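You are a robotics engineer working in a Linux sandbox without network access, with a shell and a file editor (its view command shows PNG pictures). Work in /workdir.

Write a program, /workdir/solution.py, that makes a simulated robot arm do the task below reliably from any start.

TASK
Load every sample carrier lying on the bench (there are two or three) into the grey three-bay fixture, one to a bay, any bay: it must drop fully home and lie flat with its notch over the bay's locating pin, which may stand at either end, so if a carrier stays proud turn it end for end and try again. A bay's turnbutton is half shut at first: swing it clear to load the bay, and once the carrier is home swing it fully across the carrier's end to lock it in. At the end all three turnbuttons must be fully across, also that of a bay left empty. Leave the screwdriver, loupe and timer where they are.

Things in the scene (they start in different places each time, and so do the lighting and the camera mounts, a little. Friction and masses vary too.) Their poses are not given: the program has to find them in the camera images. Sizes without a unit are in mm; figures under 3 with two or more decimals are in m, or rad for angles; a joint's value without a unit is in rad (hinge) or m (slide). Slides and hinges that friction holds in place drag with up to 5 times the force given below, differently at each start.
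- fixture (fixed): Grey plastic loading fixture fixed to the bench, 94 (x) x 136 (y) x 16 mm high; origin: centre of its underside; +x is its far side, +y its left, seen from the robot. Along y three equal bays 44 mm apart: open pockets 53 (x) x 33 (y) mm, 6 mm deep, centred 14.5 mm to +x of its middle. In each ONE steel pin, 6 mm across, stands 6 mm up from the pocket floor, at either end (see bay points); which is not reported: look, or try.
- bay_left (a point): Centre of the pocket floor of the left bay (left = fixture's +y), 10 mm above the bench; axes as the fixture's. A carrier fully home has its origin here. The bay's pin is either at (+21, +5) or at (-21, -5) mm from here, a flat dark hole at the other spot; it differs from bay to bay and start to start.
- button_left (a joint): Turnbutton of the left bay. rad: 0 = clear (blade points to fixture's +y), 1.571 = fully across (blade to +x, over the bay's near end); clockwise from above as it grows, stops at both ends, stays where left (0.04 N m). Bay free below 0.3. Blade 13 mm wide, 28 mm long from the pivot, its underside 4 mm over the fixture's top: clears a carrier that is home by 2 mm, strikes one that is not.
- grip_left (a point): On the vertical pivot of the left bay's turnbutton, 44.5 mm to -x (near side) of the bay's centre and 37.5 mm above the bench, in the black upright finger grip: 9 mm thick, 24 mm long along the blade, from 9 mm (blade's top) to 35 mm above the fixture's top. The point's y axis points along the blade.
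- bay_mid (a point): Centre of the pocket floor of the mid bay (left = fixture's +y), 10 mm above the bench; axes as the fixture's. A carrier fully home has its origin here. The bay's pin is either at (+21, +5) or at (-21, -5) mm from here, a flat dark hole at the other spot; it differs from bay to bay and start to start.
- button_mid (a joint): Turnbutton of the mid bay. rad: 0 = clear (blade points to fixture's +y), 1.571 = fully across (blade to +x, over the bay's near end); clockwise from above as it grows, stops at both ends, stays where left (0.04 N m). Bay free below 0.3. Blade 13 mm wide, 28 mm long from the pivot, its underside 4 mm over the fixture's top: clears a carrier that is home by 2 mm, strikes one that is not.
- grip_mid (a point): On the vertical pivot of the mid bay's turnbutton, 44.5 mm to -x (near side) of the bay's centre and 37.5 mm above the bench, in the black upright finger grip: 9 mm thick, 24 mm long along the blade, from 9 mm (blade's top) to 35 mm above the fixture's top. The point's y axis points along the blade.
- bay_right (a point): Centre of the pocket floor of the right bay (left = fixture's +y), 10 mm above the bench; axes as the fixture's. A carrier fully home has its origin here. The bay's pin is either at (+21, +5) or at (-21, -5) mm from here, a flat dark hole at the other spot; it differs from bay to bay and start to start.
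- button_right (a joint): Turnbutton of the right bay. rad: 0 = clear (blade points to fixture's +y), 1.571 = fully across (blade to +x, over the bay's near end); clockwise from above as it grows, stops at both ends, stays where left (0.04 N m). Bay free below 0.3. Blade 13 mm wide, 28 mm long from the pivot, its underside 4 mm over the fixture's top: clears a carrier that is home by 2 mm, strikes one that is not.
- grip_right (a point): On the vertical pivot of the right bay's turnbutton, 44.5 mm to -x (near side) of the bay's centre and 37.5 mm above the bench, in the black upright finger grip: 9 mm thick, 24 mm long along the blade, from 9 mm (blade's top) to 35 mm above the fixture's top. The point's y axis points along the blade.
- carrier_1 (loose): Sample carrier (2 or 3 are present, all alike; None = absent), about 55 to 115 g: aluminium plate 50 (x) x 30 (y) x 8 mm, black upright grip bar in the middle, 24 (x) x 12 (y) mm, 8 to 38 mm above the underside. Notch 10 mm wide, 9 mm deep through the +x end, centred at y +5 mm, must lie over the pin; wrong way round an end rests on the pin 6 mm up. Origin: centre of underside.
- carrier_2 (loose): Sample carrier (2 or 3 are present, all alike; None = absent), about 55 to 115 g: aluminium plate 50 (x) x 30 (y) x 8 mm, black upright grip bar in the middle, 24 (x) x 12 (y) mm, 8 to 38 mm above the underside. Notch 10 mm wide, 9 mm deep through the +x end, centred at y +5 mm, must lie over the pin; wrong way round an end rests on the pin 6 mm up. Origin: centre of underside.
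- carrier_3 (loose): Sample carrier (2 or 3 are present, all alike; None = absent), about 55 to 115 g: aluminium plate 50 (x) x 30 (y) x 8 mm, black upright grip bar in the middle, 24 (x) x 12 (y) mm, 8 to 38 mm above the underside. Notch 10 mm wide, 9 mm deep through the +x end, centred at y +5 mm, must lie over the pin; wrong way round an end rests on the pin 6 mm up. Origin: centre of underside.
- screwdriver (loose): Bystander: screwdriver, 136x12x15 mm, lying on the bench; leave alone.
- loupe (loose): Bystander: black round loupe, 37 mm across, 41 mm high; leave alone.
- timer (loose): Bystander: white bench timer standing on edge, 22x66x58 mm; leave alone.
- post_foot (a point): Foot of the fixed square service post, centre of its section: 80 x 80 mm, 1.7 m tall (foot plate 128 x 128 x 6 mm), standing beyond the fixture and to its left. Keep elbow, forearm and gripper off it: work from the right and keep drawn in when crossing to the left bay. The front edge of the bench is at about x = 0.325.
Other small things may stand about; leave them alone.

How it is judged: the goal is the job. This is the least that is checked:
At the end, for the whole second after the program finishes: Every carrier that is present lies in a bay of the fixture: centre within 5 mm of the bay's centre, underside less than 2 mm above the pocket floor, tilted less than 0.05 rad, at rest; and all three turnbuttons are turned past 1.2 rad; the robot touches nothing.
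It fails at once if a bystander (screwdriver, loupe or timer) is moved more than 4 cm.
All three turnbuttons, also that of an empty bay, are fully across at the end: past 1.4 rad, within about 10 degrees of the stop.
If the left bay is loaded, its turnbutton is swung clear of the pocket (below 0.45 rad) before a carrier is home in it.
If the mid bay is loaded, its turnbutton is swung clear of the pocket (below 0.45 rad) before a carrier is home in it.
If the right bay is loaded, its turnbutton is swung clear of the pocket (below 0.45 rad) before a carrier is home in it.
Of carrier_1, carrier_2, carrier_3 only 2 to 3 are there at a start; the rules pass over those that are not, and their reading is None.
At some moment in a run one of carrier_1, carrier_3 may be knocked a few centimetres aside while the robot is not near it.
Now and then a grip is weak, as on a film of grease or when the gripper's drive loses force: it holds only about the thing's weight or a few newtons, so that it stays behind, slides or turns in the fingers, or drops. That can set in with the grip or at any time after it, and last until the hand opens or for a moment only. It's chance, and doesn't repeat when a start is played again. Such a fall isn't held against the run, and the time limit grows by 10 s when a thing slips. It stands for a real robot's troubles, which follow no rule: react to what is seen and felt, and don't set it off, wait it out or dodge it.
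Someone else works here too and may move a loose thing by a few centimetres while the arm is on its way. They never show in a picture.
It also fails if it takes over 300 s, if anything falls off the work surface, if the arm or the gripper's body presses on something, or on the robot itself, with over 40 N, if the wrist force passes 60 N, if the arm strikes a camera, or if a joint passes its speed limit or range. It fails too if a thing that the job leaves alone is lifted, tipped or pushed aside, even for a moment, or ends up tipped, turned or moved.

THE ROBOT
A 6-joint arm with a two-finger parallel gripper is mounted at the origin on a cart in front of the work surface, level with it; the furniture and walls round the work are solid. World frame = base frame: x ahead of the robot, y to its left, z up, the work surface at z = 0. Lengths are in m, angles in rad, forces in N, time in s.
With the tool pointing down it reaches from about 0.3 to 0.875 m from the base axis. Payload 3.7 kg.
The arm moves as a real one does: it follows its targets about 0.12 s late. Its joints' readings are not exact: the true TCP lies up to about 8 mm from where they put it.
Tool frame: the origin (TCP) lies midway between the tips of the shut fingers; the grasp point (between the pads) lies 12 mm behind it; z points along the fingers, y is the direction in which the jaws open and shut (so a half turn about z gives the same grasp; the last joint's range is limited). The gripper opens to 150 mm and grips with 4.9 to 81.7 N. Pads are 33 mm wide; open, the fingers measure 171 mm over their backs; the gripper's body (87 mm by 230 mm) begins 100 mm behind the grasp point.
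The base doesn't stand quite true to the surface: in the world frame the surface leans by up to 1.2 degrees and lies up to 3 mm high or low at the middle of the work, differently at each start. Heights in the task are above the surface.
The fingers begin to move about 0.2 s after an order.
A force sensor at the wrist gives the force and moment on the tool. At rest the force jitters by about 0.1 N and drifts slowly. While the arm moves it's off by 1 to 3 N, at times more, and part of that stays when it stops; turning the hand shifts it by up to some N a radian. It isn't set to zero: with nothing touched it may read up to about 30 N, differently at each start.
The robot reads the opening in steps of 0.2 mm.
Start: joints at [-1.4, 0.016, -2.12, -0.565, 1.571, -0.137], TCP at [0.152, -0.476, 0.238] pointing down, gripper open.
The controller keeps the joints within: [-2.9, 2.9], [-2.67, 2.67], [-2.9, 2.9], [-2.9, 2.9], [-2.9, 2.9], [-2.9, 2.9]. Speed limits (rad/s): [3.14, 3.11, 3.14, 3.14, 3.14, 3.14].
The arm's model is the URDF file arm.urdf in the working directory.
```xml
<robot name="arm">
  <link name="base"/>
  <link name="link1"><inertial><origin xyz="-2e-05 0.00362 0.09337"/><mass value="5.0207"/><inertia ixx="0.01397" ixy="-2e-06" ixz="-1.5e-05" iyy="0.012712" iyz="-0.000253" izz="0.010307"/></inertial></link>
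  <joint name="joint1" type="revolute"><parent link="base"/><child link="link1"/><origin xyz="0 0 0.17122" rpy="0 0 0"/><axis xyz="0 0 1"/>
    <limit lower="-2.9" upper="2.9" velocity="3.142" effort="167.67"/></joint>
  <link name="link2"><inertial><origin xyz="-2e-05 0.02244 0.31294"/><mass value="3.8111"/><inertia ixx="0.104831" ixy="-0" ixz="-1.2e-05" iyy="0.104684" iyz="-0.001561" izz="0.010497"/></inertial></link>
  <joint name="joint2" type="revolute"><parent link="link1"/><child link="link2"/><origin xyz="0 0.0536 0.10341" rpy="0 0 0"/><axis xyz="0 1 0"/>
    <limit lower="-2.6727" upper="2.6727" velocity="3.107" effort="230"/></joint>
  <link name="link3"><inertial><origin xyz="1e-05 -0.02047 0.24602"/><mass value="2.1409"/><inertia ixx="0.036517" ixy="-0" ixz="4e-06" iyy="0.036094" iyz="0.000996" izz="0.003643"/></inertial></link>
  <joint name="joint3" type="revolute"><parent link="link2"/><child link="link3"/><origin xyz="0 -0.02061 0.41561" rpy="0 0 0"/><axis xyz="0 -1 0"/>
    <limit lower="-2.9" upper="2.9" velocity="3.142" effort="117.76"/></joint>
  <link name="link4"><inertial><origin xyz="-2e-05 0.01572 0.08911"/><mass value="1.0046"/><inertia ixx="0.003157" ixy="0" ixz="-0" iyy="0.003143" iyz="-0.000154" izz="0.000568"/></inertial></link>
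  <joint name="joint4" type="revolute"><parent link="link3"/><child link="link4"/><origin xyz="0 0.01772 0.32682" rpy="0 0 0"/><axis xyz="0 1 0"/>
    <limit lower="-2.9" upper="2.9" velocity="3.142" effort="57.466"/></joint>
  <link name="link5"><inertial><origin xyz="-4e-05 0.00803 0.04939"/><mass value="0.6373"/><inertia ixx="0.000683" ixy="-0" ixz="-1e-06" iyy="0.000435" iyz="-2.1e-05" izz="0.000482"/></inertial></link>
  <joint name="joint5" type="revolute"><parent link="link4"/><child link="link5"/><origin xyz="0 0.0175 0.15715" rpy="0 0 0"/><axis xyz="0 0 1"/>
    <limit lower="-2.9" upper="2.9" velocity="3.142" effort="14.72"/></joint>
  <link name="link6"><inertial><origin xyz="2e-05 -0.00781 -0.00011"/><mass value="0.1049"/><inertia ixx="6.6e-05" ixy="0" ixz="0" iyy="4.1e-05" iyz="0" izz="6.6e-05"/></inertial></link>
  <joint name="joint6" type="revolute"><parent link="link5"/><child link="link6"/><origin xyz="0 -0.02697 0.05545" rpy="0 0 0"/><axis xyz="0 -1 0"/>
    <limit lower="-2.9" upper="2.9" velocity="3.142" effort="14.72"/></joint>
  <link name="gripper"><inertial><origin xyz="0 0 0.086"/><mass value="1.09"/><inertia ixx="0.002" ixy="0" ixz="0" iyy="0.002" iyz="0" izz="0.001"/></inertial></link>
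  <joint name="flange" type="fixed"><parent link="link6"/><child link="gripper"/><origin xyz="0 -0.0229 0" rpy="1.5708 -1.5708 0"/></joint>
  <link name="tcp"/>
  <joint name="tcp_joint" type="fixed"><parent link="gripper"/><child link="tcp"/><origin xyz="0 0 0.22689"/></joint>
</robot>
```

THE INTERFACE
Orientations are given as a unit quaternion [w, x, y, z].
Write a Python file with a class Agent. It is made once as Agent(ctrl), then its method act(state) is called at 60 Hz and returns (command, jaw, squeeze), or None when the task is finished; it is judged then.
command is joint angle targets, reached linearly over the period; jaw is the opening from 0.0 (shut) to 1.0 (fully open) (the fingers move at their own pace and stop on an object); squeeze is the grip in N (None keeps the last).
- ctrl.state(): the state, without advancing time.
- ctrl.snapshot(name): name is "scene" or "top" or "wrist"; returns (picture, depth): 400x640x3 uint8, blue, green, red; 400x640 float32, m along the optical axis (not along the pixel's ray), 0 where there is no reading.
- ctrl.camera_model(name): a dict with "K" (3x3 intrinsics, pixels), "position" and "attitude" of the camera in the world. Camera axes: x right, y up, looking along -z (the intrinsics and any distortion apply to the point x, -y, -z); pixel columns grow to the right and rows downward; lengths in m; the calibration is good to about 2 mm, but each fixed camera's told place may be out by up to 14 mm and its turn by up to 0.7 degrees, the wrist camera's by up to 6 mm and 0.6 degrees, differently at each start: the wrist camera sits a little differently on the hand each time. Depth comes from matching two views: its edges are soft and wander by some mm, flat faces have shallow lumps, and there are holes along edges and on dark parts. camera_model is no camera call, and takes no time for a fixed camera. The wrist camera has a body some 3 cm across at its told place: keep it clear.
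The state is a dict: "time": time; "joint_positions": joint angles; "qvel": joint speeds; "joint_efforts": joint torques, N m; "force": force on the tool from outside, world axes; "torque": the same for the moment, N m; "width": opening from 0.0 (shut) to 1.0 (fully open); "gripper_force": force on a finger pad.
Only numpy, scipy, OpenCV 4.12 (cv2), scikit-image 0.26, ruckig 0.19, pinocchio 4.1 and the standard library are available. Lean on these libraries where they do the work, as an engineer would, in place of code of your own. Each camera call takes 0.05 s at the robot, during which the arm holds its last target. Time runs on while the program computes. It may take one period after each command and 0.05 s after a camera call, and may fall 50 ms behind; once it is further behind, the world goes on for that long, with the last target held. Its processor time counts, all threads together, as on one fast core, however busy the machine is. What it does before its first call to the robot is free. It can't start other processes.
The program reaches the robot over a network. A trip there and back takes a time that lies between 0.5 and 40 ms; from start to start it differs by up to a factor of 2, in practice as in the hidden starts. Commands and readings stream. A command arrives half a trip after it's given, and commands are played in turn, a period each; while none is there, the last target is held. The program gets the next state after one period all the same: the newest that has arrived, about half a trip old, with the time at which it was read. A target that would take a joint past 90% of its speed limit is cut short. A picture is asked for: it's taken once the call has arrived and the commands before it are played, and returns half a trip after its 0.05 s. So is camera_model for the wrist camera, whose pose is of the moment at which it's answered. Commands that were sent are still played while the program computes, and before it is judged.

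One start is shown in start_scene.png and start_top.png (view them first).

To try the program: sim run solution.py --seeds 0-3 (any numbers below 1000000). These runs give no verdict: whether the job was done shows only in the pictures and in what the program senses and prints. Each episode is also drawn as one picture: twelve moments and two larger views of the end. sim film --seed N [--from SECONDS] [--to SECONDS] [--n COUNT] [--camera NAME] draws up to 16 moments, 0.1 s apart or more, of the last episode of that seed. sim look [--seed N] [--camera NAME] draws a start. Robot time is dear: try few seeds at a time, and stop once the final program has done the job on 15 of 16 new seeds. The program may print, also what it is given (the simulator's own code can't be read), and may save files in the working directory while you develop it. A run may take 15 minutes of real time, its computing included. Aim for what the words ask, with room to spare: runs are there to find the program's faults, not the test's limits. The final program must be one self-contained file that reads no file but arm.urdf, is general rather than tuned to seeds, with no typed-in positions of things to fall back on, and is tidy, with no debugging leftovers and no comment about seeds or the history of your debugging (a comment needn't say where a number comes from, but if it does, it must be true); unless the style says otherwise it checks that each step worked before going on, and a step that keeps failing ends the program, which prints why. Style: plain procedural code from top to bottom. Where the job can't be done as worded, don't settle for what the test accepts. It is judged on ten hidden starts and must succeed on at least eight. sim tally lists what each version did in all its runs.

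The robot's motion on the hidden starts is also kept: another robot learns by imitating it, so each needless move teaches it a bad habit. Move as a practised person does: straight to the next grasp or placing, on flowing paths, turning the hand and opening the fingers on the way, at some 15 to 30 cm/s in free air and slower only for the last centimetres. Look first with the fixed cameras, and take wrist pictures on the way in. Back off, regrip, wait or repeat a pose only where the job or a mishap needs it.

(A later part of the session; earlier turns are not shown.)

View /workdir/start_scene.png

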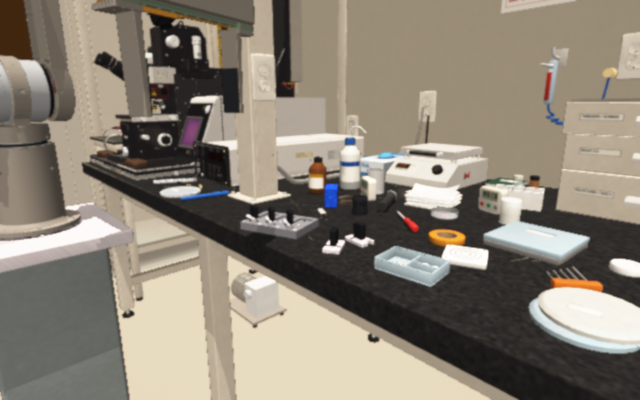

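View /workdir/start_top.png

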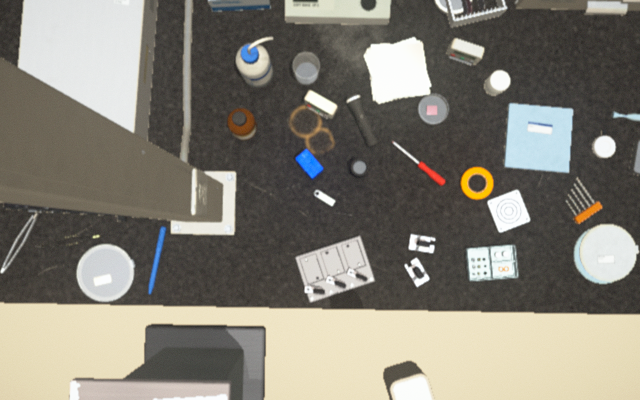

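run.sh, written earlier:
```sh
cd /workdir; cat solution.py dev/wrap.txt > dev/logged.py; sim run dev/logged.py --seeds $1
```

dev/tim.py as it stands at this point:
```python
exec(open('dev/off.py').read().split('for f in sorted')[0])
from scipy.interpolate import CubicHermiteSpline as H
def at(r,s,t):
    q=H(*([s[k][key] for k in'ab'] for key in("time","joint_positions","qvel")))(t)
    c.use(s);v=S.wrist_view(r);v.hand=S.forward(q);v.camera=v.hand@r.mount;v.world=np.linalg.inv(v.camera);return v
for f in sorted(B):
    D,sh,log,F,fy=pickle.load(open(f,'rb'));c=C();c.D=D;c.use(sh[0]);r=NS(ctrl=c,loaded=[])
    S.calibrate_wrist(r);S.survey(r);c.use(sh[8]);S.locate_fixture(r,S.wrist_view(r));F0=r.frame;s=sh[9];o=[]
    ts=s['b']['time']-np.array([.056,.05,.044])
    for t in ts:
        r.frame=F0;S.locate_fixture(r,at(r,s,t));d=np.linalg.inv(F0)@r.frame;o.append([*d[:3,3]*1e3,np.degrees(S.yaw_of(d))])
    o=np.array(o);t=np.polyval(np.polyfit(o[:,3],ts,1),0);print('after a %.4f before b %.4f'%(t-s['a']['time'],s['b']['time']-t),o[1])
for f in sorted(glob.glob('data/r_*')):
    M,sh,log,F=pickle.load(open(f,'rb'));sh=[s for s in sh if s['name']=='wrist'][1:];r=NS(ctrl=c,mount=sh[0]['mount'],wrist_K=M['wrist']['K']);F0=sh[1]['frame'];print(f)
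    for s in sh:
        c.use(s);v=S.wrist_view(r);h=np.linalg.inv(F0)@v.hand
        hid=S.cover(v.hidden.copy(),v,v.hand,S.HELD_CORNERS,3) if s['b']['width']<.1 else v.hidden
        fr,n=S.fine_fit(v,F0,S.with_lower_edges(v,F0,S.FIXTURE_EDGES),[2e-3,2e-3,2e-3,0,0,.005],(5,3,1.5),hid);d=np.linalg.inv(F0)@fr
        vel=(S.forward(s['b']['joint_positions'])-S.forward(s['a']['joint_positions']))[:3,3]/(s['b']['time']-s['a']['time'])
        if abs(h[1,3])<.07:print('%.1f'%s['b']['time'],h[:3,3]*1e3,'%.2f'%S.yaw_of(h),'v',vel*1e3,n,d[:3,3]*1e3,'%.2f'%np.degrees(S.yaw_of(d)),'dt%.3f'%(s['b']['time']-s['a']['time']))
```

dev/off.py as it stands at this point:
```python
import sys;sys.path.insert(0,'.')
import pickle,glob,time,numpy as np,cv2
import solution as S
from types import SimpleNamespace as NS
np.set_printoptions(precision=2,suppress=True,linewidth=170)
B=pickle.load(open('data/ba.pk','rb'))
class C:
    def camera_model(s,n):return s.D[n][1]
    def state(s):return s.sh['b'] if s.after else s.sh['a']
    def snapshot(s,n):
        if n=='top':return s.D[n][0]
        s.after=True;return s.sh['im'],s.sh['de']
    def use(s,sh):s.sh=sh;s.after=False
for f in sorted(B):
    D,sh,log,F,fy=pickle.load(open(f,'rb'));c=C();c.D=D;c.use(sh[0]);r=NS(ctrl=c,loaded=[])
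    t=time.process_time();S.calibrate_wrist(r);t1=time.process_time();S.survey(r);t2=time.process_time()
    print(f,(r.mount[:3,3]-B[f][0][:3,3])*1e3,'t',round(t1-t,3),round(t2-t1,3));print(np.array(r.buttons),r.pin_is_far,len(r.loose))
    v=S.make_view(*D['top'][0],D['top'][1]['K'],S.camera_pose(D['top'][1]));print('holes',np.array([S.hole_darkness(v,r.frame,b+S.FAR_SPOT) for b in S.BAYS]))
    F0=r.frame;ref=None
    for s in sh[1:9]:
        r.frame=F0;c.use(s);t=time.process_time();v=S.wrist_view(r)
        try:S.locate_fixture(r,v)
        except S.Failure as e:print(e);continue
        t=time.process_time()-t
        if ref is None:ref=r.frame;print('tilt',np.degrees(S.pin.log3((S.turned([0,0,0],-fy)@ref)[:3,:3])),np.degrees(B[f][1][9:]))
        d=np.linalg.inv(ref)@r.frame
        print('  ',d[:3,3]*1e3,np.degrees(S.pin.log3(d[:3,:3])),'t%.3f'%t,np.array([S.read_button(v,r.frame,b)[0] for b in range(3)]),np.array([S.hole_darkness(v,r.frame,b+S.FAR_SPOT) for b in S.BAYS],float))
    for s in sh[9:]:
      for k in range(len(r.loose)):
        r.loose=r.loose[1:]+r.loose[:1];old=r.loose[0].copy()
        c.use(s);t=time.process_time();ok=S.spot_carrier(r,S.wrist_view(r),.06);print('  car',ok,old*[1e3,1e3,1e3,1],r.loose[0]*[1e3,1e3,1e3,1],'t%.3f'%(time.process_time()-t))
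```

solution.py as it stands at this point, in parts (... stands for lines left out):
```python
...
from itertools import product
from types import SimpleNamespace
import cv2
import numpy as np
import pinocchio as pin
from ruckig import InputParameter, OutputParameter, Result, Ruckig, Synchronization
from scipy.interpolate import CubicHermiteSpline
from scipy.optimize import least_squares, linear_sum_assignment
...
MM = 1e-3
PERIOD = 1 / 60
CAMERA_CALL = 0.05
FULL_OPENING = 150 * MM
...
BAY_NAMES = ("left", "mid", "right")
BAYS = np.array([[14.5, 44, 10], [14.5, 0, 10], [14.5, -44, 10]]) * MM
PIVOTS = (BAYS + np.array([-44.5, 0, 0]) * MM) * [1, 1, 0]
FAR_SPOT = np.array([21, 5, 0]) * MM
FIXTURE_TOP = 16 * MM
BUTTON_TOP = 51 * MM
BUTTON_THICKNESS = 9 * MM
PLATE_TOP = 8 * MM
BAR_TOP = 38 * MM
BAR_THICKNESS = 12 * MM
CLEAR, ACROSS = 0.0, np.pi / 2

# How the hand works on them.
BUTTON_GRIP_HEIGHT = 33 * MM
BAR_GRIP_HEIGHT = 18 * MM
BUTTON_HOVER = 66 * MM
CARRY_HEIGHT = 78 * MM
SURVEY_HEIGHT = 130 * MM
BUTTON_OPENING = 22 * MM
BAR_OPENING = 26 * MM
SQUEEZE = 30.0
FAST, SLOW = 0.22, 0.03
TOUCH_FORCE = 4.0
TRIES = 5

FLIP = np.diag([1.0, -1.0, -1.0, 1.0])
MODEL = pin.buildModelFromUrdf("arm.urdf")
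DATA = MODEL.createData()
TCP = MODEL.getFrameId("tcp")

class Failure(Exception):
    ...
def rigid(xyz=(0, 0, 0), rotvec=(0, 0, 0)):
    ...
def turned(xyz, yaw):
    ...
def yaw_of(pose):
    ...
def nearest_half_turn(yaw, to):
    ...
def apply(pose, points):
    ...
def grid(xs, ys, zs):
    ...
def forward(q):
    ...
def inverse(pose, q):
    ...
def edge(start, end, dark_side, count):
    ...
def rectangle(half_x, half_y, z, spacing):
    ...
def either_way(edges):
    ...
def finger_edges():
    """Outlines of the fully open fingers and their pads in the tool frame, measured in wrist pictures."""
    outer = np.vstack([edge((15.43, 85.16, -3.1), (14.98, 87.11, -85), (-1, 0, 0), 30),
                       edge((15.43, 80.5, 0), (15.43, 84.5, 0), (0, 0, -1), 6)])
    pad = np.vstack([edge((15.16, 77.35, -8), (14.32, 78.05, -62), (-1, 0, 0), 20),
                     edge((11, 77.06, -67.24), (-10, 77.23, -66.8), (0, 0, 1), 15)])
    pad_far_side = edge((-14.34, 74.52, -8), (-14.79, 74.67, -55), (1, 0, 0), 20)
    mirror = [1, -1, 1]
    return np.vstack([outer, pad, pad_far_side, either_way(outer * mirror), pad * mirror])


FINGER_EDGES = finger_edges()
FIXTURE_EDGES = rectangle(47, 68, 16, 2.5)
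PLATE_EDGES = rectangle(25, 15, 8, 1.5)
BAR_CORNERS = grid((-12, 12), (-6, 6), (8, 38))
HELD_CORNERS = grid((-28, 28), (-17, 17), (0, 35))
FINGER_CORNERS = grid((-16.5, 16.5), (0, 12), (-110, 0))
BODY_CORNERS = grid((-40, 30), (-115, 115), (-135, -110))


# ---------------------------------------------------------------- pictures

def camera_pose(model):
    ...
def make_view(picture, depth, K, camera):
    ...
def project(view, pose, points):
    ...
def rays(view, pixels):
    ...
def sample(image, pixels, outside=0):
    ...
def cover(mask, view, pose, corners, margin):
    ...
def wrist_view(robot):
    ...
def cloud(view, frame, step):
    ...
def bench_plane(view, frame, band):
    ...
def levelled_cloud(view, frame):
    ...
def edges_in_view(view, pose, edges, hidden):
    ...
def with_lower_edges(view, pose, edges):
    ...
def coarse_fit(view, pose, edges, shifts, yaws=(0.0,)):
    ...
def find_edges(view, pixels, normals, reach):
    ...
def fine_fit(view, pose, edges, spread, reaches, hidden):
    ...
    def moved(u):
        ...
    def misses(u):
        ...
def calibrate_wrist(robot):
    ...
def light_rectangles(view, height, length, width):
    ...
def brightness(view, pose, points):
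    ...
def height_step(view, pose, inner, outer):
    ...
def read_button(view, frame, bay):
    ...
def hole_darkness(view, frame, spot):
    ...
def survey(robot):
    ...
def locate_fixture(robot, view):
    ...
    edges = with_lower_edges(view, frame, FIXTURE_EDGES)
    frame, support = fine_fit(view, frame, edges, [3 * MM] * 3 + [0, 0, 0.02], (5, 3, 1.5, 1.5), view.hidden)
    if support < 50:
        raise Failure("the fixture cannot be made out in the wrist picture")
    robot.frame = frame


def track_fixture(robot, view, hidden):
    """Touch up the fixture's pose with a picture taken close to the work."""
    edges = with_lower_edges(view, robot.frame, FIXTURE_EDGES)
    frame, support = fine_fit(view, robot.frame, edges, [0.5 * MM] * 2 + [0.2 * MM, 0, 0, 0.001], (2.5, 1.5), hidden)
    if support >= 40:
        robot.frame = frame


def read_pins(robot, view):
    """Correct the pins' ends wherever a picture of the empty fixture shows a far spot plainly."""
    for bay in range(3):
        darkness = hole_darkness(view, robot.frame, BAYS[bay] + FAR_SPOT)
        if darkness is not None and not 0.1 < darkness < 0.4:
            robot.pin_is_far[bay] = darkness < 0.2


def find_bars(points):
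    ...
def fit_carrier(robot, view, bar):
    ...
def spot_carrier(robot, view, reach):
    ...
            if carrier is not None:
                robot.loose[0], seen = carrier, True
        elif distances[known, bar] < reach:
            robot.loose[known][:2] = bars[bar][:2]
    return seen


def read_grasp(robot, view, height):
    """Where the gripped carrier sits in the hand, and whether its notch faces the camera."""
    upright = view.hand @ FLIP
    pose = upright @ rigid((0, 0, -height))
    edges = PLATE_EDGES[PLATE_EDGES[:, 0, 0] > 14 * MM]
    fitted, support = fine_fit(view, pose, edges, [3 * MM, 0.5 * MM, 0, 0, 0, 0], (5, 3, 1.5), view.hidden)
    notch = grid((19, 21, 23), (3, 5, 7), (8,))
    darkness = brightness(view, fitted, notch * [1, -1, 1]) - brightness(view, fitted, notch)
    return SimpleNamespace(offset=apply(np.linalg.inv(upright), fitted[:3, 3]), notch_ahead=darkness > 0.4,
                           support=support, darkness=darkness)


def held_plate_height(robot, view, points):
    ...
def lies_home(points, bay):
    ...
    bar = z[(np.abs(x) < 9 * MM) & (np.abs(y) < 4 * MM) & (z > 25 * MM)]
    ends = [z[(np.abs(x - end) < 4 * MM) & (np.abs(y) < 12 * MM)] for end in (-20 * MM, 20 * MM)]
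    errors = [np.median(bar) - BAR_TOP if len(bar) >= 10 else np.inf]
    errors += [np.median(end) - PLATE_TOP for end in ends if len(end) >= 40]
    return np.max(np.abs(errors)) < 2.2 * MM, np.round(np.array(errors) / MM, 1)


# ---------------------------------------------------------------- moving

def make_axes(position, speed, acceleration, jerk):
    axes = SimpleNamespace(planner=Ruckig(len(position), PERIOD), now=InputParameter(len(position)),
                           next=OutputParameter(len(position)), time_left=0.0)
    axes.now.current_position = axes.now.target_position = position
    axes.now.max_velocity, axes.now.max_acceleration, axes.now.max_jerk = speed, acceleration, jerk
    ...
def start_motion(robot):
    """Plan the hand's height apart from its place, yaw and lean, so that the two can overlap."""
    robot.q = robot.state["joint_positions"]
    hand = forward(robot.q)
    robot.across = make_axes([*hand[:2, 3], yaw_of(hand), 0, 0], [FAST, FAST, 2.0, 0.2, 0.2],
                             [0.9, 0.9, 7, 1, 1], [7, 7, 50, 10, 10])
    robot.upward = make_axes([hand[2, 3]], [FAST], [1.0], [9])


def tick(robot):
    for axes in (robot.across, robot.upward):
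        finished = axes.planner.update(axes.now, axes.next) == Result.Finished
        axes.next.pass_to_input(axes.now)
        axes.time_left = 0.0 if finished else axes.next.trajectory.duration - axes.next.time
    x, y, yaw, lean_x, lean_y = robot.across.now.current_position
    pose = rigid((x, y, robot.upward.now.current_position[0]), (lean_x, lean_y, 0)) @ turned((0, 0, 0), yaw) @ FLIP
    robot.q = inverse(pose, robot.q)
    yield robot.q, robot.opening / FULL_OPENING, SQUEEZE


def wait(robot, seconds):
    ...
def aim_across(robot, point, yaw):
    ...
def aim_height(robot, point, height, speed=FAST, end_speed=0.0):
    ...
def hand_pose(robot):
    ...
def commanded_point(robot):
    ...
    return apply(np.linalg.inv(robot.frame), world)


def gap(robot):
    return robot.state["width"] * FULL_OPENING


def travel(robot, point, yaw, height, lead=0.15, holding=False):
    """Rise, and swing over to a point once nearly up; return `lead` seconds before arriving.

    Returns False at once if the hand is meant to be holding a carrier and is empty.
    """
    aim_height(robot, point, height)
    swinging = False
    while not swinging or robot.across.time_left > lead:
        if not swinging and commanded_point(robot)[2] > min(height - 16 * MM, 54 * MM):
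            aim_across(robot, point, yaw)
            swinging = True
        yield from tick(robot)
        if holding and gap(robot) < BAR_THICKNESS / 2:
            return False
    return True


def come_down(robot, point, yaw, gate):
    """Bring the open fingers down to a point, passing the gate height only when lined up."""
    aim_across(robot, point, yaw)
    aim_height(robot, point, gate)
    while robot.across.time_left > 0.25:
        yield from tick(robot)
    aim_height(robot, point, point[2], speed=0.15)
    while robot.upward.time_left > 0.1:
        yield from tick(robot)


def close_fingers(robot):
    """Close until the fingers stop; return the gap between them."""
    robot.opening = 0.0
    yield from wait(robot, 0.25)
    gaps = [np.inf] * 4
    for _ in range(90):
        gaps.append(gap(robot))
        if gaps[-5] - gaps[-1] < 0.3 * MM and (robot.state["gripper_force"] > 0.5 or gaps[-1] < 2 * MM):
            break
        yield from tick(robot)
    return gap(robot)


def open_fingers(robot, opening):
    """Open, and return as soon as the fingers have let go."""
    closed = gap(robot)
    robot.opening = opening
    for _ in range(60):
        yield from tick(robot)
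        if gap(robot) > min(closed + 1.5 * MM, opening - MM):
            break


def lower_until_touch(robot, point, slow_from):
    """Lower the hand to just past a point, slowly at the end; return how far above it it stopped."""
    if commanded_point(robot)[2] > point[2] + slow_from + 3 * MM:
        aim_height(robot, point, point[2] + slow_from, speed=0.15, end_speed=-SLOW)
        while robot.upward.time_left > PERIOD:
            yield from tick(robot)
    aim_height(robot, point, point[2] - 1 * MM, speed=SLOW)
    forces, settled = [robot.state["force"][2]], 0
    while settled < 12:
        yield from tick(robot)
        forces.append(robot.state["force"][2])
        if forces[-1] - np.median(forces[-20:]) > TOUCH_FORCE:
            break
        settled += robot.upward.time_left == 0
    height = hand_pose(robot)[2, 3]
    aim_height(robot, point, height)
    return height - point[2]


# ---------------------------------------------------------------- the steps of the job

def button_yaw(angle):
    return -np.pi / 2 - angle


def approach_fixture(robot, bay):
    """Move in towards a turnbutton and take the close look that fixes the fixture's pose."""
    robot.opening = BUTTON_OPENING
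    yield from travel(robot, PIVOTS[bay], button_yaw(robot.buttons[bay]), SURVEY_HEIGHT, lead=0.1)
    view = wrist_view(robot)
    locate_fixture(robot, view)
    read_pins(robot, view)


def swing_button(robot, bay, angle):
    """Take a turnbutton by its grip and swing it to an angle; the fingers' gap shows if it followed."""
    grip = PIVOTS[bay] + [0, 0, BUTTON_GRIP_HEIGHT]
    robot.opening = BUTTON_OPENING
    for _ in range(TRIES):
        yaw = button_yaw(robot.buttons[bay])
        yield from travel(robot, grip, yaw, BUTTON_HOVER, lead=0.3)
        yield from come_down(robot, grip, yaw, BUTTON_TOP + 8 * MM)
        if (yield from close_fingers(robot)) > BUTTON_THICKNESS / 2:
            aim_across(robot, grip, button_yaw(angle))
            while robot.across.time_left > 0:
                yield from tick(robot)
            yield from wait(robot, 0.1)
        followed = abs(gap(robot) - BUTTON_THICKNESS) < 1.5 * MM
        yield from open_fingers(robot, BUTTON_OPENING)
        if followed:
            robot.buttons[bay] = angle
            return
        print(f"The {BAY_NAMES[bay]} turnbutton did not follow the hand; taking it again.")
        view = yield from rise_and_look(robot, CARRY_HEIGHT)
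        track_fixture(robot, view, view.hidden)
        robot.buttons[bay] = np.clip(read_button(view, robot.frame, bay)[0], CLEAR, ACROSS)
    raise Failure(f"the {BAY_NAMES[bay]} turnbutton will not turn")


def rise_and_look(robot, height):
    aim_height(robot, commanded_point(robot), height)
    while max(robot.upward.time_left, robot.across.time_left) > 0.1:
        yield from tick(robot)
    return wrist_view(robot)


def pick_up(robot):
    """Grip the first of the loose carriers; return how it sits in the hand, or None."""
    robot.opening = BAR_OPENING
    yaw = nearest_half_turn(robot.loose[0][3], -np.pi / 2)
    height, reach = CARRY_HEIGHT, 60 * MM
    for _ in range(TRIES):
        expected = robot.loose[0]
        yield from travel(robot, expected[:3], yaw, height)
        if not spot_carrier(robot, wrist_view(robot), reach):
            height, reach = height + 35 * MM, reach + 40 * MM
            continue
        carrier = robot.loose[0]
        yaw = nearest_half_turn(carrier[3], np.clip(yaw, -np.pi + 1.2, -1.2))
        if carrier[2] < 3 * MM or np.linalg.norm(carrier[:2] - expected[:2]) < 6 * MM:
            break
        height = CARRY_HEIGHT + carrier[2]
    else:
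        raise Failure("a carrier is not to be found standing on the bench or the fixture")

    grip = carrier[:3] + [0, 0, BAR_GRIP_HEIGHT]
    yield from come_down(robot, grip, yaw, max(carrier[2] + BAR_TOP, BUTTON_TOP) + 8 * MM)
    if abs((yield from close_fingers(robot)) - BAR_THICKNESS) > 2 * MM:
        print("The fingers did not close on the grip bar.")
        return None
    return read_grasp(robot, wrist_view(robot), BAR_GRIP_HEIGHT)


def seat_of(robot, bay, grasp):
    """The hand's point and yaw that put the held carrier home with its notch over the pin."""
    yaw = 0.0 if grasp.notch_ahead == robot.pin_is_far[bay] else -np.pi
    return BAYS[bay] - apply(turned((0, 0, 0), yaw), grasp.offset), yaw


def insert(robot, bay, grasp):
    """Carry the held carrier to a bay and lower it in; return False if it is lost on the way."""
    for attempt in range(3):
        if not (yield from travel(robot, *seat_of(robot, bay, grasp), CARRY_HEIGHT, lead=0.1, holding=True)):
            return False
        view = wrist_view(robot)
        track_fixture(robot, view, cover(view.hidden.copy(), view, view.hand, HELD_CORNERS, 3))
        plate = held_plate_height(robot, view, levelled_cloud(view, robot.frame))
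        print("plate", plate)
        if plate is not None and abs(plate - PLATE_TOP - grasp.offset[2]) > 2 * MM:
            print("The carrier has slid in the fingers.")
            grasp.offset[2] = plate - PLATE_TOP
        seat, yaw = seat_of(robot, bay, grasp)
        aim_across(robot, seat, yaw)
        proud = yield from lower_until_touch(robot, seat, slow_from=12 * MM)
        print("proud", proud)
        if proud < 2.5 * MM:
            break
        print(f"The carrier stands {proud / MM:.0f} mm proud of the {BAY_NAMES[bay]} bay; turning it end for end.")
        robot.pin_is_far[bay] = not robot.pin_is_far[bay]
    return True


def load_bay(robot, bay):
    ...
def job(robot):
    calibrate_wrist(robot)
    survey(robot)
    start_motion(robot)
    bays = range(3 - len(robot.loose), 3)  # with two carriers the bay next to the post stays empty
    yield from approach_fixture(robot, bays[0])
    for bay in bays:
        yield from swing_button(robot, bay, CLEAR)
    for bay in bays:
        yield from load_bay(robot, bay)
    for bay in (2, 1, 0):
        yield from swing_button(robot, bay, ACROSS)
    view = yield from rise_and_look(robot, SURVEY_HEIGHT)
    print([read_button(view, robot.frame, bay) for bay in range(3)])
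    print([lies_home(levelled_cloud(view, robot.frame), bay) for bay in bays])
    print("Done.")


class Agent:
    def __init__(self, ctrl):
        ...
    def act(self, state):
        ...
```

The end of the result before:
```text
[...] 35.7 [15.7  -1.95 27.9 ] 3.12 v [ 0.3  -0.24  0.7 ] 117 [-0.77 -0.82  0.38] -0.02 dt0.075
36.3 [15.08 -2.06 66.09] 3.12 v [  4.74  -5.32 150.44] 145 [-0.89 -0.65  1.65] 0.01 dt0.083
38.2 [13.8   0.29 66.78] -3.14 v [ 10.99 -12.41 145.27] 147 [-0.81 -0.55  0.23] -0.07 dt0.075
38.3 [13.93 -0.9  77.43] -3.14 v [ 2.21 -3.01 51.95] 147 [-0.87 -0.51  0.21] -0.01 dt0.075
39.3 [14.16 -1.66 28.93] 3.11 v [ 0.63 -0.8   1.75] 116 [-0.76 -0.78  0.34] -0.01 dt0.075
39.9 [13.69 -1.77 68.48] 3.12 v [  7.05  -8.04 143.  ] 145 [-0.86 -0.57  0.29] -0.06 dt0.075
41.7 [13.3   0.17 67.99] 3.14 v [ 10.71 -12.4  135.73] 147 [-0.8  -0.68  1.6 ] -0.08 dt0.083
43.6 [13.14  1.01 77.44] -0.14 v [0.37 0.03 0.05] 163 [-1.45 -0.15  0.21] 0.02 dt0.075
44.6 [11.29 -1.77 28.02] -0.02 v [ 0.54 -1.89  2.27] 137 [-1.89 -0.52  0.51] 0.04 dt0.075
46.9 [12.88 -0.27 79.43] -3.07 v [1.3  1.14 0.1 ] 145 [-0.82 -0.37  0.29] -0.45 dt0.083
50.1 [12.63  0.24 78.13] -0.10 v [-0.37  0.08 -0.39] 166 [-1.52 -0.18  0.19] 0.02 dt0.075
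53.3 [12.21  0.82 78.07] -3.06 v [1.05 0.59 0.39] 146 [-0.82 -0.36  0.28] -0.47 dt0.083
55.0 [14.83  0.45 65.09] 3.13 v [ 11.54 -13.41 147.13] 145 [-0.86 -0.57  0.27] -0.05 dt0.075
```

```bash
cd /workdir; cat > dev/post.py <<'E'
exec(open('dev/off.py').read().split('for f in sorted')[0])
o=[]
for f in sorted(B):
    D,sh,log,F,fy=pickle.load(open(f,'rb'));c=C();c.D=D;c.use(sh[0]);r=NS(ctrl=c,loaded=[])
    S.calibrate_wrist(r);S.survey(r);v=S.make_view(*D['top'][0],D['top'][1]['K'],S.camera_pose(D['top'][1]));F0=r.frame
    c.use(sh[1]);S.locate_fixture(r,S.wrist_view(r));sh_=r.frame[:3,3]-F0[:3,3]
    P=S.cloud(v,np.eye(4),1).reshape(-1,3)+sh_;P=P[(P[:,2]>.1)&(P[:,2]<.4)&(P[:,0]>.35)&(P[:,0]<.62)&(abs(P[:,1]+.1)<.1)]
    b=S.apply(r.frame,S.BAYS[0]);print(np.percentile(P[:,:2],[1,10,50,90,99],axis=0).T*1e3,'bay',b*1e3,'yaw',np.degrees(S.yaw_of(r.frame)),'d',np.percentile(np.linalg.norm(P[:,:2]-b[:2],axis=1),[0,1,5])*1e3)
E
python dev/post.py
```

```text
[[ 459.97  471.15  500.93  527.92  540.59]
 [-140.5  -139.01 -135.24 -128.66  -60.31]] bay [ 368.98 -332.91    1.09] yaw 24.236753374955505 d [219.71 220.92 223.74]
[[ 467.59  469.37  498.02  530.34  542.76]
 [-149.11 -147.96 -143.22 -126.4   -67.78]] bay [ 385.51 -316.      8.9 ] yaw 19.11839388839416 d [191.88 192.68 194.42]
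[[ 464.65  470.08  502.19  539.55  586.52]
 [-150.7  -149.19 -142.04 -113.04  -27.65]] bay [ 378.85 -330.9     5.09] yaw 15.85704417535813 d [208.57 209.55 211.41]
[[ 468.74  475.87  507.66  539.62  587.58]
 [-151.78 -150.38 -142.96 -122.98  -28.58]] bay [ 386.11 -332.05    8.56] yaw 14.540726925834651 d [205.18 205.93 208.73]
[[ 475.58  484.78  513.15  545.72  579.87]
 [-146.83 -145.34 -139.11 -131.79  -60.11]] bay [ 390.71 -324.47   12.4 ] yaw 16.21941453794986 d [204.64 205.47 207.51]
[[ 463.64  479.92  505.06  534.61  604.49]
 [-146.91 -144.37 -138.63 -130.2   -13.33]] bay [ 371.55 -312.15    8.29] yaw 30.62859366704888 d [201.58 202.3  203.86]
```

```bash
cd /workdir; python - <<'E'
s=open('solution.py').read()
def rep(a,b):
    global s
    assert s.count(a)==1,(a,s.count(a));s=s.replace(a,b)
def block(a,b,new):
    global s
    i=s.index(a);j=s.index(b,i);s=s[:i]+new+s[j:]
rep("FAST, SLOW = 0.22, 0.03","FAST, DESCENT, SLOW = 0.22, 0.15, 0.02")
rep("SQUEEZE = 30.0","SQUEEZE = 25.0")
rep("TOUCH_FORCE = 4.0","TOUCH_FORCE = 4.0\nGIVE_RATE = 0.15 * MM  # per second and newton above TOUCH_FORCE")
rep("    return np.vstack([outer, pad, pad_far_side, either_way(outer * mirror), pad * mirror])","""    edges = np.vstack([outer, pad, pad_far_side, either_way(outer * mirror), pad * mirror])
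    edges[:, 0, 1] += 0.35 * MM  # their middle, as seen, lies this far beside the last joint's axis
    return edges""")
block("def track_fixture","def read_pins",'''def track_fixture(robot, view):
    """Touch up the fixture's pose for the arm's present posture, as the arm's error changes with it."""
    edges = with_lower_edges(view, robot.frame, FIXTURE_EDGES)
    spread = [1 * MM, 1 * MM, 0.3 * MM, 0, 0, 0.002]
    frame, support = fine_fit(view, robot.frame, edges, spread, (5, 3, 1.5), view.hidden)
    print("track", support, np.round((np.linalg.inv(robot.frame) @ frame)[:3, 3] / MM, 1))
    if support >= 40:
        robot.frame = frame


''')
block("def read_grasp","# ---------------------------------------------------------------- moving",'''def read_grasp(view):
    """Where a freshly gripped carrier sits in the hand, and whether its notch faces the camera."""
    upright = view.hand @ FLIP
    pose = upright @ rigid((0, 0, -BAR_GRIP_HEIGHT))
    edges = PLATE_EDGES[PLATE_EDGES[:, 0, 0] > 14 * MM]
    pose, support = fine_fit(view, pose, edges, [3 * MM, 0.5 * MM, 0, 0, 0, 0], (5, 3, 1.5), view.hidden)
    darkness = brightness(view, pose, BESIDE_NOTCH) - brightness(view, pose, NOTCH)
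    print("grasp", support, np.round(apply(np.linalg.inv(upright), pose[:3, 3]) / MM, 1), round(darkness, 2))
    return SimpleNamespace(offset=apply(np.linalg.inv(upright), pose[:3, 3]), notch_ahead=darkness > 0.3)


def check_grasp(view, grasp):
    """Bring a grasp up to date from a depth picture of the carrier in the air."""
    upright = view.hand @ FLIP
    pose = upright @ rigid(grasp.offset)
    eye = apply(np.linalg.inv(pose), view.camera[:3, 3])

    def sag(points):
        expected = apply(view.world @ pose, points)[:, 2]
        depth = sample(view.depth, project(view, pose, points).round())
        return np.median(np.where(depth > 0, depth / expected - 1, np.inf)) * (eye[2] - PLATE_TOP)

    plate, notch = sag(BESIDE_NOTCH), sag(NOTCH)
    print("sag", np.round([plate / MM, notch / MM], 1))
    if abs(plate) < 25 * MM:
        grasp.notch_ahead = notch - plate > 8 * MM
        if abs(plate) > 3 * MM:
            print(f"The carrier has slid {plate / MM:.0f} mm in the fingers.")
            grasp.offset[2] -= plate


def lies_home(view, frame, bay):
    """Tell from the heights of its bar and of its nearer end whether a carrier lies on a bay's floor."""
    x, y, z = np.moveaxis(levelled_cloud(view, frame) - BAYS[bay], -1, 0)
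    towards = np.sign(apply(np.linalg.inv(frame), view.camera[:3, 3])[0] - BAYS[bay, 0])
    bar = z[(np.abs(x) < 9 * MM) & (np.abs(y) < 4 * MM) & (z > 25 * MM)]
    end = z[(np.abs(x * towards - 20 * MM) < 3 * MM) & (np.abs(y * towards + 7 * MM) < 5 * MM)]
    print("home", len(bar), len(end), round((np.median(bar) - BAR_TOP) / MM, 1), round((np.median(end) - PLATE_TOP) / MM, 1))
    return (min(len(bar), len(end)) >= 5 and abs(np.median(bar) - BAR_TOP) < 2 * MM
            and abs(np.median(end) - PLATE_TOP) < 2.5 * MM)


''')
rep("HELD_CORNERS =","NOTCH = grid((19, 20.5, 22), (3.5, 5, 6.5), (8,))\nBESIDE_NOTCH = grid((18, 19.5, 21), (-10, -8, -6, -4), (8,))\nHELD_CORNERS =")
rep("[FAST, FAST, 2.0, 0.2, 0.2]","[FAST, FAST, 2.2, 0.2, 0.2]")
rep("""    robot.upward = make_axes([hand[2, 3]], [FAST], [1.0], [9])
""","""    robot.upward = make_axes([hand[2, 3]], [FAST], [1.0], [9])
    robot.give, robot.free_force = np.zeros(3), None


def update_give(robot):
    \"\"\"While robot.free_force is set, let the hand yield to forces beyond it; otherwise ease back.\"\"\"
    if robot.free_force is None:
        robot.give *= 0.95
    else:
        force = robot.state["force"] - robot.free_force
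        robot.give += GIVE_RATE * PERIOD * (force - np.clip(force, -TOUCH_FORCE, TOUCH_FORCE))
""")
rep("""    pose = rigid((x, y, robot.upward.now.current_position[0]), (lean_x, lean_y, 0)) @ turned((0, 0, 0), yaw) @ FLIP
""","""    update_give(robot)
    place = np.r_[x, y, robot.upward.now.current_position] + robot.give
    pose = rigid(place, (lean_x, lean_y, 0)) @ turned((0, 0, 0), yaw) @ FLIP
""")
rep("aim_height(robot, point, point[2], speed=0.15)","aim_height(robot, point, point[2], speed=DESCENT)")
rep("""def travel(robot, point, yaw, height, lead=0.15, holding=False):""","""def travel(robot, point, yaw, height, lead, speed=FAST, holding=False):""")
rep("""    aim_height(robot, point, height)
    swinging = False""","""    aim_height(robot, point, height, speed)
    swinging = False""")
block("def close_fingers","# ---------------------------------------------------------------- the steps",'''def close_fingers(robot):
    """Close until the fingers stop; return the gap between them."""
    robot.opening = 0.0
    gaps = [np.inf] * 3
    for _ in range(90):
        yield from tick(robot)
        gaps.append(gap(robot))
        if gaps[-4] - gaps[-1] < 0.3 * MM and (robot.state["gripper_force"] > 0.5 or gaps[-1] < 2 * MM):
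            break
    return gap(robot)


def open_fingers(robot, opening, enough):
    """Open until the gap is wide enough; return the gap the fingers had just before they began to move."""
    robot.opening = opening
    yield from wait(robot, 0.15)
    closed = gap(robot)
    for _ in range(60):
        if gap(robot) > enough:
            break
        yield from tick(robot)
    return closed


def lower_until_touch(robot, point):
    """Lower the hand slowly to just past a point; return how far above it the hand was stopped."""
    aim_height(robot, point, point[2] - 1 * MM, speed=SLOW)
    forces, settled = [robot.state["force"][2]], 0
    while settled < 10:
        yield from tick(robot)
        forces.append(robot.state["force"][2])
        if forces[-1] - np.median(forces[-20:]) > TOUCH_FORCE:
            break
        settled += robot.upward.time_left == 0
    robot.upward = make_axes([forward(robot.state["joint_positions"])[2, 3]], *UPWARD_LIMITS)
    return hand_pose(robot)[2, 3] - point[2]


''')
rep("make_axes([hand[2, 3]], [FAST], [1.0], [9])","make_axes([hand[2, 3]], *UPWARD_LIMITS)")
rep("""[FAST, FAST, 2.2, 0.2, 0.2],
                             [0.9, 0.9, 7, 1, 1], [7, 7, 50, 10, 10])""","*ACROSS_LIMITS)")
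rep("TRIES = 5","""TRIES = 5

# Speed, acceleration and jerk: of the hand's x, y, yaw and two leans, and of its height.
ACROSS_LIMITS = [FAST, FAST, 2.2, 0.2, 0.2], [0.9, 0.9, 8, 1, 1], [7, 7, 60, 10, 10]
UPWARD_LIMITS = [FAST], [1.0], [8]""")
rep("SURVEY_HEIGHT, lead=0.1)","SURVEY_HEIGHT, lead=0.1, speed=0.09)")
rep("SURVEY_HEIGHT = 130","SURVEY_HEIGHT = 120")
block("def swing_button","def rise_and_look",'''def swing_button(robot, bay, angle):
    """Take a turnbutton by its grip and swing it to an angle; the fingers' gap shows if it followed."""
    grip = PIVOTS[bay] + [0, 0, BUTTON_GRIP_HEIGHT]
    robot.opening = BUTTON_OPENING
    for _ in range(TRIES):
        yaw = button_yaw(robot.buttons[bay])
        yield from travel(robot, grip, yaw, BUTTON_HOVER, lead=0.3)
        yield from come_down(robot, grip, yaw, BUTTON_TOP + 8 * MM)
        robot.opening = 0.0
        yield from wait(robot, 0.1)
        track_fixture(robot, wrist_view(robot))  # while the fingers are still about to move
        aim_across(robot, grip, yaw)
        robot.free_force = robot.state["force"].copy()
        if (yield from close_fingers(robot)) > BUTTON_THICKNESS / 2:
            aim_across(robot, grip, button_yaw(angle))
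            while robot.across.time_left > 0:
                yield from tick(robot)
        last_gap = yield from open_fingers(robot, BUTTON_OPENING, enough=BUTTON_THICKNESS + 1.5 * MM)
        robot.free_force = None
        if abs(last_gap - BUTTON_THICKNESS) < 1.5 * MM:
            robot.buttons[bay] = angle
            return
        print(f"The {BAY_NAMES[bay]} turnbutton did not follow the hand; taking it again.")
        view = yield from rise_and_look(robot, CARRY_HEIGHT)
        robot.buttons[bay] = np.clip(read_button(view, robot.frame, bay)[0], CLEAR, ACROSS)
    raise Failure(f"the {BAY_NAMES[bay]} turnbutton will not turn")


''')
rep("yield from travel(robot, expected[:3], yaw, height)","yield from travel(robot, expected[:3], yaw, height, lead=0.12)")
rep("read_grasp(robot, wrist_view(robot), BAR_GRIP_HEIGHT)","read_grasp(wrist_view(robot))")
block("def insert","def job",'''def carry(robot, bay, grasp):
    """Bring the held carrier over a bay the right way round; return False if it is lost on the way."""
    for _ in range(2):
        seat, yaw = seat_of(robot, bay, grasp)
        if not (yield from travel(robot, seat, yaw, seat[2] + 50 * MM, lead=0.12, holding=True)):
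            return False
        check_grasp(wrist_view(robot), grasp)
        if seat_of(robot, bay, grasp)[1] == yaw:
            break
    return True


def insert(robot, bay, grasp):
    """Lower the held carrier into a bay, lining it up on the way; return how proud it stands."""
    seat, yaw = seat_of(robot, bay, grasp)
    aim_height(robot, seat, seat[2] + 13 * MM, speed=DESCENT, end_speed=-SLOW)
    while robot.upward.time_left > PERIOD:
        yield from tick(robot)
    view = wrist_view(robot)
    cover(view.hidden, view, view.hand @ FLIP @ rigid(grasp.offset), HELD_CORNERS, 3)
    track_fixture(robot, view)
    aim_across(robot, seat, yaw)
    return (yield from lower_until_touch(robot, seat))


def place(robot, bay, grasp):
    """Put the held carrier into a bay, turning it end for end if it stays proud; False if it is lost."""
    for last in (False, False, True):
        if not (yield from carry(robot, bay, grasp)):
            return False
        proud = yield from insert(robot, bay, grasp)
        print("proud", round(proud / MM, 1))
        if proud < 2.5 * MM or last:
            return True
        print(f"The carrier stands {proud / MM:.0f} mm proud of the {BAY_NAMES[bay]} bay; turning it end for end.")
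        robot.pin_is_far[bay] = not robot.pin_is_far[bay]


def load_bay(robot, bay):
    """Bring the nearest loose carrier into a bay and see that it lies home."""
    here = commanded_point(robot)
    robot.loose.sort(key=lambda carrier: np.linalg.norm(carrier[:2] - here[:2]))
    for _ in range(TRIES):
        grasp = yield from pick_up(robot)
        placed = grasp is not None and (yield from place(robot, bay, grasp))
        hand = hand_pose(robot)
        robot.loose[0] = np.r_[hand[:2, 3], 0, yaw_of(hand)]
        yield from open_fingers(robot, BAR_OPENING, enough=BAR_THICKNESS + 8 * MM)
        if placed and lies_home(wrist_view(robot), robot.frame, bay):
            robot.loose.pop(0)
            robot.loaded.append(bay)
            return
        print(f"The carrier for the {BAY_NAMES[bay]} bay is not home; taking it again.")
    raise Failure(f"no carrier will go home in the {BAY_NAMES[bay]} bay")


''')
rep("HELD_CORNERS = grid((-28, 28), (-17, 17), (0, 35))","HELD_CORNERS = grid((-26, 26), (-16, 16), (0, 10))")
rep("lies_home(levelled_cloud(view, robot.frame), bay) for","lies_home(view, robot.frame, bay) for")
rep("yield from swing_button(robot, bay, ACROSS)","yield from swing_button(robot, bay, ACROSS + 0.02)  # lightly against the stop")
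open('solution.py','w').write(s)
E
rm data/r_*; bash dev/run.sh 0-3
```

```text
seed 0: ran (45.61 s, 0.38 s of it while the program computed)
  peaks (forces smoothed over 0.04 s; joint_speed as a share of its limit): {'wrist_N': 19.08, 'joint_speed': 0.73}
  printed:
    numpy/_core/fromnumeric.py:3860: RuntimeWarning: Mean of empty slice.
      return _methods._mean(a, axis=axis, dtype=dtype,
    numpy/_core/_methods.py:144: RuntimeWarning: invalid value encountered in scalar divide
      ret = ret.dtype.type(ret / rcount)
    2.60 track 123 [-0.7 -0.5  1.2]
    5.17 track 115 [-0.  -0.   0.2]
    7.57 track 63 [-1.6 -0.6  3.1]
    10.88 grasp 23 [  0.6  -0.  -18. ] 0.01
    12.80 sag [3.4 3.4]
    12.80 The carrier has slid 3 mm in the fingers.
    13.36 track 90 [-2.  -0.2 -3.8]
    14.15 proud 5.5
    14.15 The carrier stands 5 mm proud of the left bay; turning it end for end.
    16.12 sag [-0.   0.5]
    16.70 track 112 [3.3 0.6 0.2]
    17.29 proud 5.6
    17.29 The carrier stands 6 mm proud of the left bay; turning it end for end.
    19.26 sag [-0.   0.4]
    19.83 track 142 [-0.5 -0.5 -0.7]
    20.47 proud 5.8
    20.78 home 159 62 -0.1 -0.5
    23.43 grasp 22 [  1.4  -0.2 -18. ] 1.22
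    25.12 sag [-1.9 59.1]
    25.69 track 160 [ 0.1 -0.1  0.4]
    26.68 proud -1.1
    26.99 home 170 70 -0.1 -1.4
    29.48 grasp 22 [  0.8  -0.2 -18. ] 1.39
    31.62 sag [-1.8 53.8]
    32.20 track 122 [-0.   0.2  2.1]
    33.09 proud -1.2
    33.41 home 112 58 -0.3 -0.1
    35.14 track 62 [ 0.5  0.4 -1. ]
    38.45 track 97 [-0.  -0.5  0.1]
    41.76 track 144 [-0.   0.7 -0.6]
    44.11 [(np.float64(1.5800000000000003), np.float32(1.4225197)), (np.float64(1.5800000000000005), np.float32(1.0092142)), (np.float64(1.3200000000000003), np.float32(1.4682791))]
    44.11 home 71 17 -0.5 5.8
    44.11 home 0 0 nan nan
    44.11 home 62 35 -0.1 1.0
    44.11 [np.False_, False, np.True_]
    44.11 Done.
    44.11 data/r_472004.pk
seed 1: ran (38.59 s, 0.6 s of it while the program computed)
  peaks (forces smoothed over 0.04 s; joint_speed as a share of its limit): {'wrist_N': 20.16, 'joint_speed': 0.73}
  printed:
    numpy/_core/fromnumeric.py:3860: RuntimeWarning: Mean of empty slice.
      return _methods._mean(a, axis=axis, dtype=dtype,
    numpy/_core/_methods.py:144: RuntimeWarning: invalid value encountered in scalar divide
      ret = ret.dtype.type(ret / rcount)
    2.55 track 153 [-0.3 -0.3  0.6]
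    5.01 track 109 [-0.3  0.1 -0.3]
    7.51 track 75 [ 0.2 -1.3 -0. ]
    10.96 grasp 23 [  1.3  -0.1 -18. ] 1.15
    12.55 sag [-0.8 51.9]
    13.12 track 137 [-0.2  1.1 -0.9]
    14.04 proud 0.2
    14.36 home 179 62 -0.1 -0.4
    16.94 grasp 23 [  1.7   0.1 -18. ] 0.57
    18.27 sag [-2. 56.]
    18.85 track 146 [-0.  -0.   0.4]
    19.83 proud -1.2
    20.15 home 163 65 0.0 -0.5
    23.08 grasp 29 [  1.1  -0.1 -18. ] -0.01
    24.48 sag [-2.  -1.4]
    25.06 track 151 [-1.  -0.7  1.2]
    25.98 proud -1.2
    26.30 home 168 65 -0.3 -0.5
    28.09 track 97 [ 0.6  0.9 -0.1]
    31.40 track 97 [ 0.  -0.1 -0.3]
    34.72 track 142 [0.2 0.1 0.1]
    37.06 [(np.float64(1.6000000000000003), np.float32(1.1106241)), (np.float64(1.5800000000000003), np.float32(0.9295082)), (np.float64(1.261818181818182), np.float32(1.2091451))]
    37.06 home 50 12 -0.3 5.9
    37.06 home 0 0 nan nan
    37.06 home 40 31 -0.2 0.9
    37.06 [np.False_, False, np.True_]
    37.06 Done.
    37.06 data/r_483945.pk
seed 2: ran (30.01 s, 0.53 s of it while the program computed)
  peaks (forces smoothed over 0.04 s; joint_speed as a share of its limit): {'wrist_N': 31.3, 'joint_speed': 0.74}; upsets: ['carrier_2 was moved 19 mm at 2.2 s']
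  printed:
    numpy/_core/fromnumeric.py:3860: RuntimeWarning: Mean of empty slice.
      return _methods._mean(a, axis=axis, dtype=dtype,
    numpy/_core/_methods.py:144: RuntimeWarning: invalid value encountered in scalar divide
      ret = ret.dtype.type(ret / rcount)
    2.73 track 131 [ 0.8 -0.2 -0.7]
    5.42 track 85 [ 0.3 -0.1 -0. ]
    8.88 grasp 29 [  1.   -1.2 -18. ] 0.01
    10.43 sag [1.4 1.3]
    10.99 track 128 [-0.1  0.3 -0.3]
    11.91 proud -0.6
    12.21 home 139 59 -0.1 -0.8
    15.37 grasp 23 [  0.6  -1.  -18. ] 1.04
    16.57 sag [ 1.  61.1]
    17.13 track 151 [-0.4 -2.3  0.7]
    18.08 proud -1.1
    18.38 home 144 61 -0.4 -0.2
    20.10 track 97 [-0.2  1.4 -0.3]
    23.38 track 95 [-0.5 -0.3 -0.1]
    26.45 track 163 [-0.1  0.9 -0.1]
    28.55 [(np.float64(1.5800000000000003), np.float32(1.2623672)), (np.float64(1.5800000000000005), np.float32(1.403218)), (np.float64(1.2400000000000004), np.float32(1.6379418))]
    28.55 home 0 2 nan -789.8
    28.55 home 50 31 -0.1 1.1
    28.55 [False, np.True_]
    28.55 Done.
    28.55 data/r_449777.pk
seed 3: ran (29.02 s, 0.41 s of it while the program computed)
  peaks (forces smoothed over 0.04 s; joint_speed as a share of its limit): {'wrist_N': 19.28, 'joint_speed': 0.74}; upsets: ['carrier_1 was moved 25 mm at 0.8 s']
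  printed:
    numpy/_core/fromnumeric.py:3860: RuntimeWarning: Mean of empty slice.
      return _methods._mean(a, axis=axis, dtype=dtype,
    numpy/_core/_methods.py:144: RuntimeWarning: invalid value encountered in scalar divide
      ret = ret.dtype.type(ret / rcount)
    2.50 track 80 [ 0.7  0.2 -2.5]
    4.93 track 64 [ 0.2 -1.5 -0. ]
    8.33 grasp 20 [ -0.   -0.3 -18. ] 1.22
    10.12 sag [ 0.4 53.9]
    10.68 track 122 [-0.1  1.4 -0.4]
    11.55 proud 0.2
    11.85 home 139 65 -0.2 -0.7
    14.38 grasp 26 [  1.1  -0.3 -18. ] -0.14
    15.65 sag [-0.5 -0.4]
    16.22 track 137 [-0.1 -0.2  0.7]
    17.17 proud -1.2
    17.47 home 145 68 -0.3 -0.6
    19.18 track 67 [-0.3  0.2 -0.1]
    22.47 track 95 [ 0.1 -0.1 -0.2]
    25.45 track 158 [ 0.4  0.3 -0.4]
    27.47 [(np.float64(1.5600000000000005), np.float32(1.0461726)), (np.float64(1.5600000000000005), np.float32(0.9145036)), (np.float64(1.34), np.float32(1.0321579))]
    27.47 home 0 0 nan nan
    27.47 home 49 38 -0.3 0.4
    27.47 [False, np.True_]
    27.47 Done.
    27.47 data/r_441423.pk
seed 0 drawn, picture: /workdir/pics/film_14_0.png
seed 1 drawn, picture: /workdir/pics/film_14_1.png
seed 2 drawn, picture: /workdir/pics/film_14_2.png
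seed 3 drawn, picture: /workdir/pics/film_14_3.png
4 run
```

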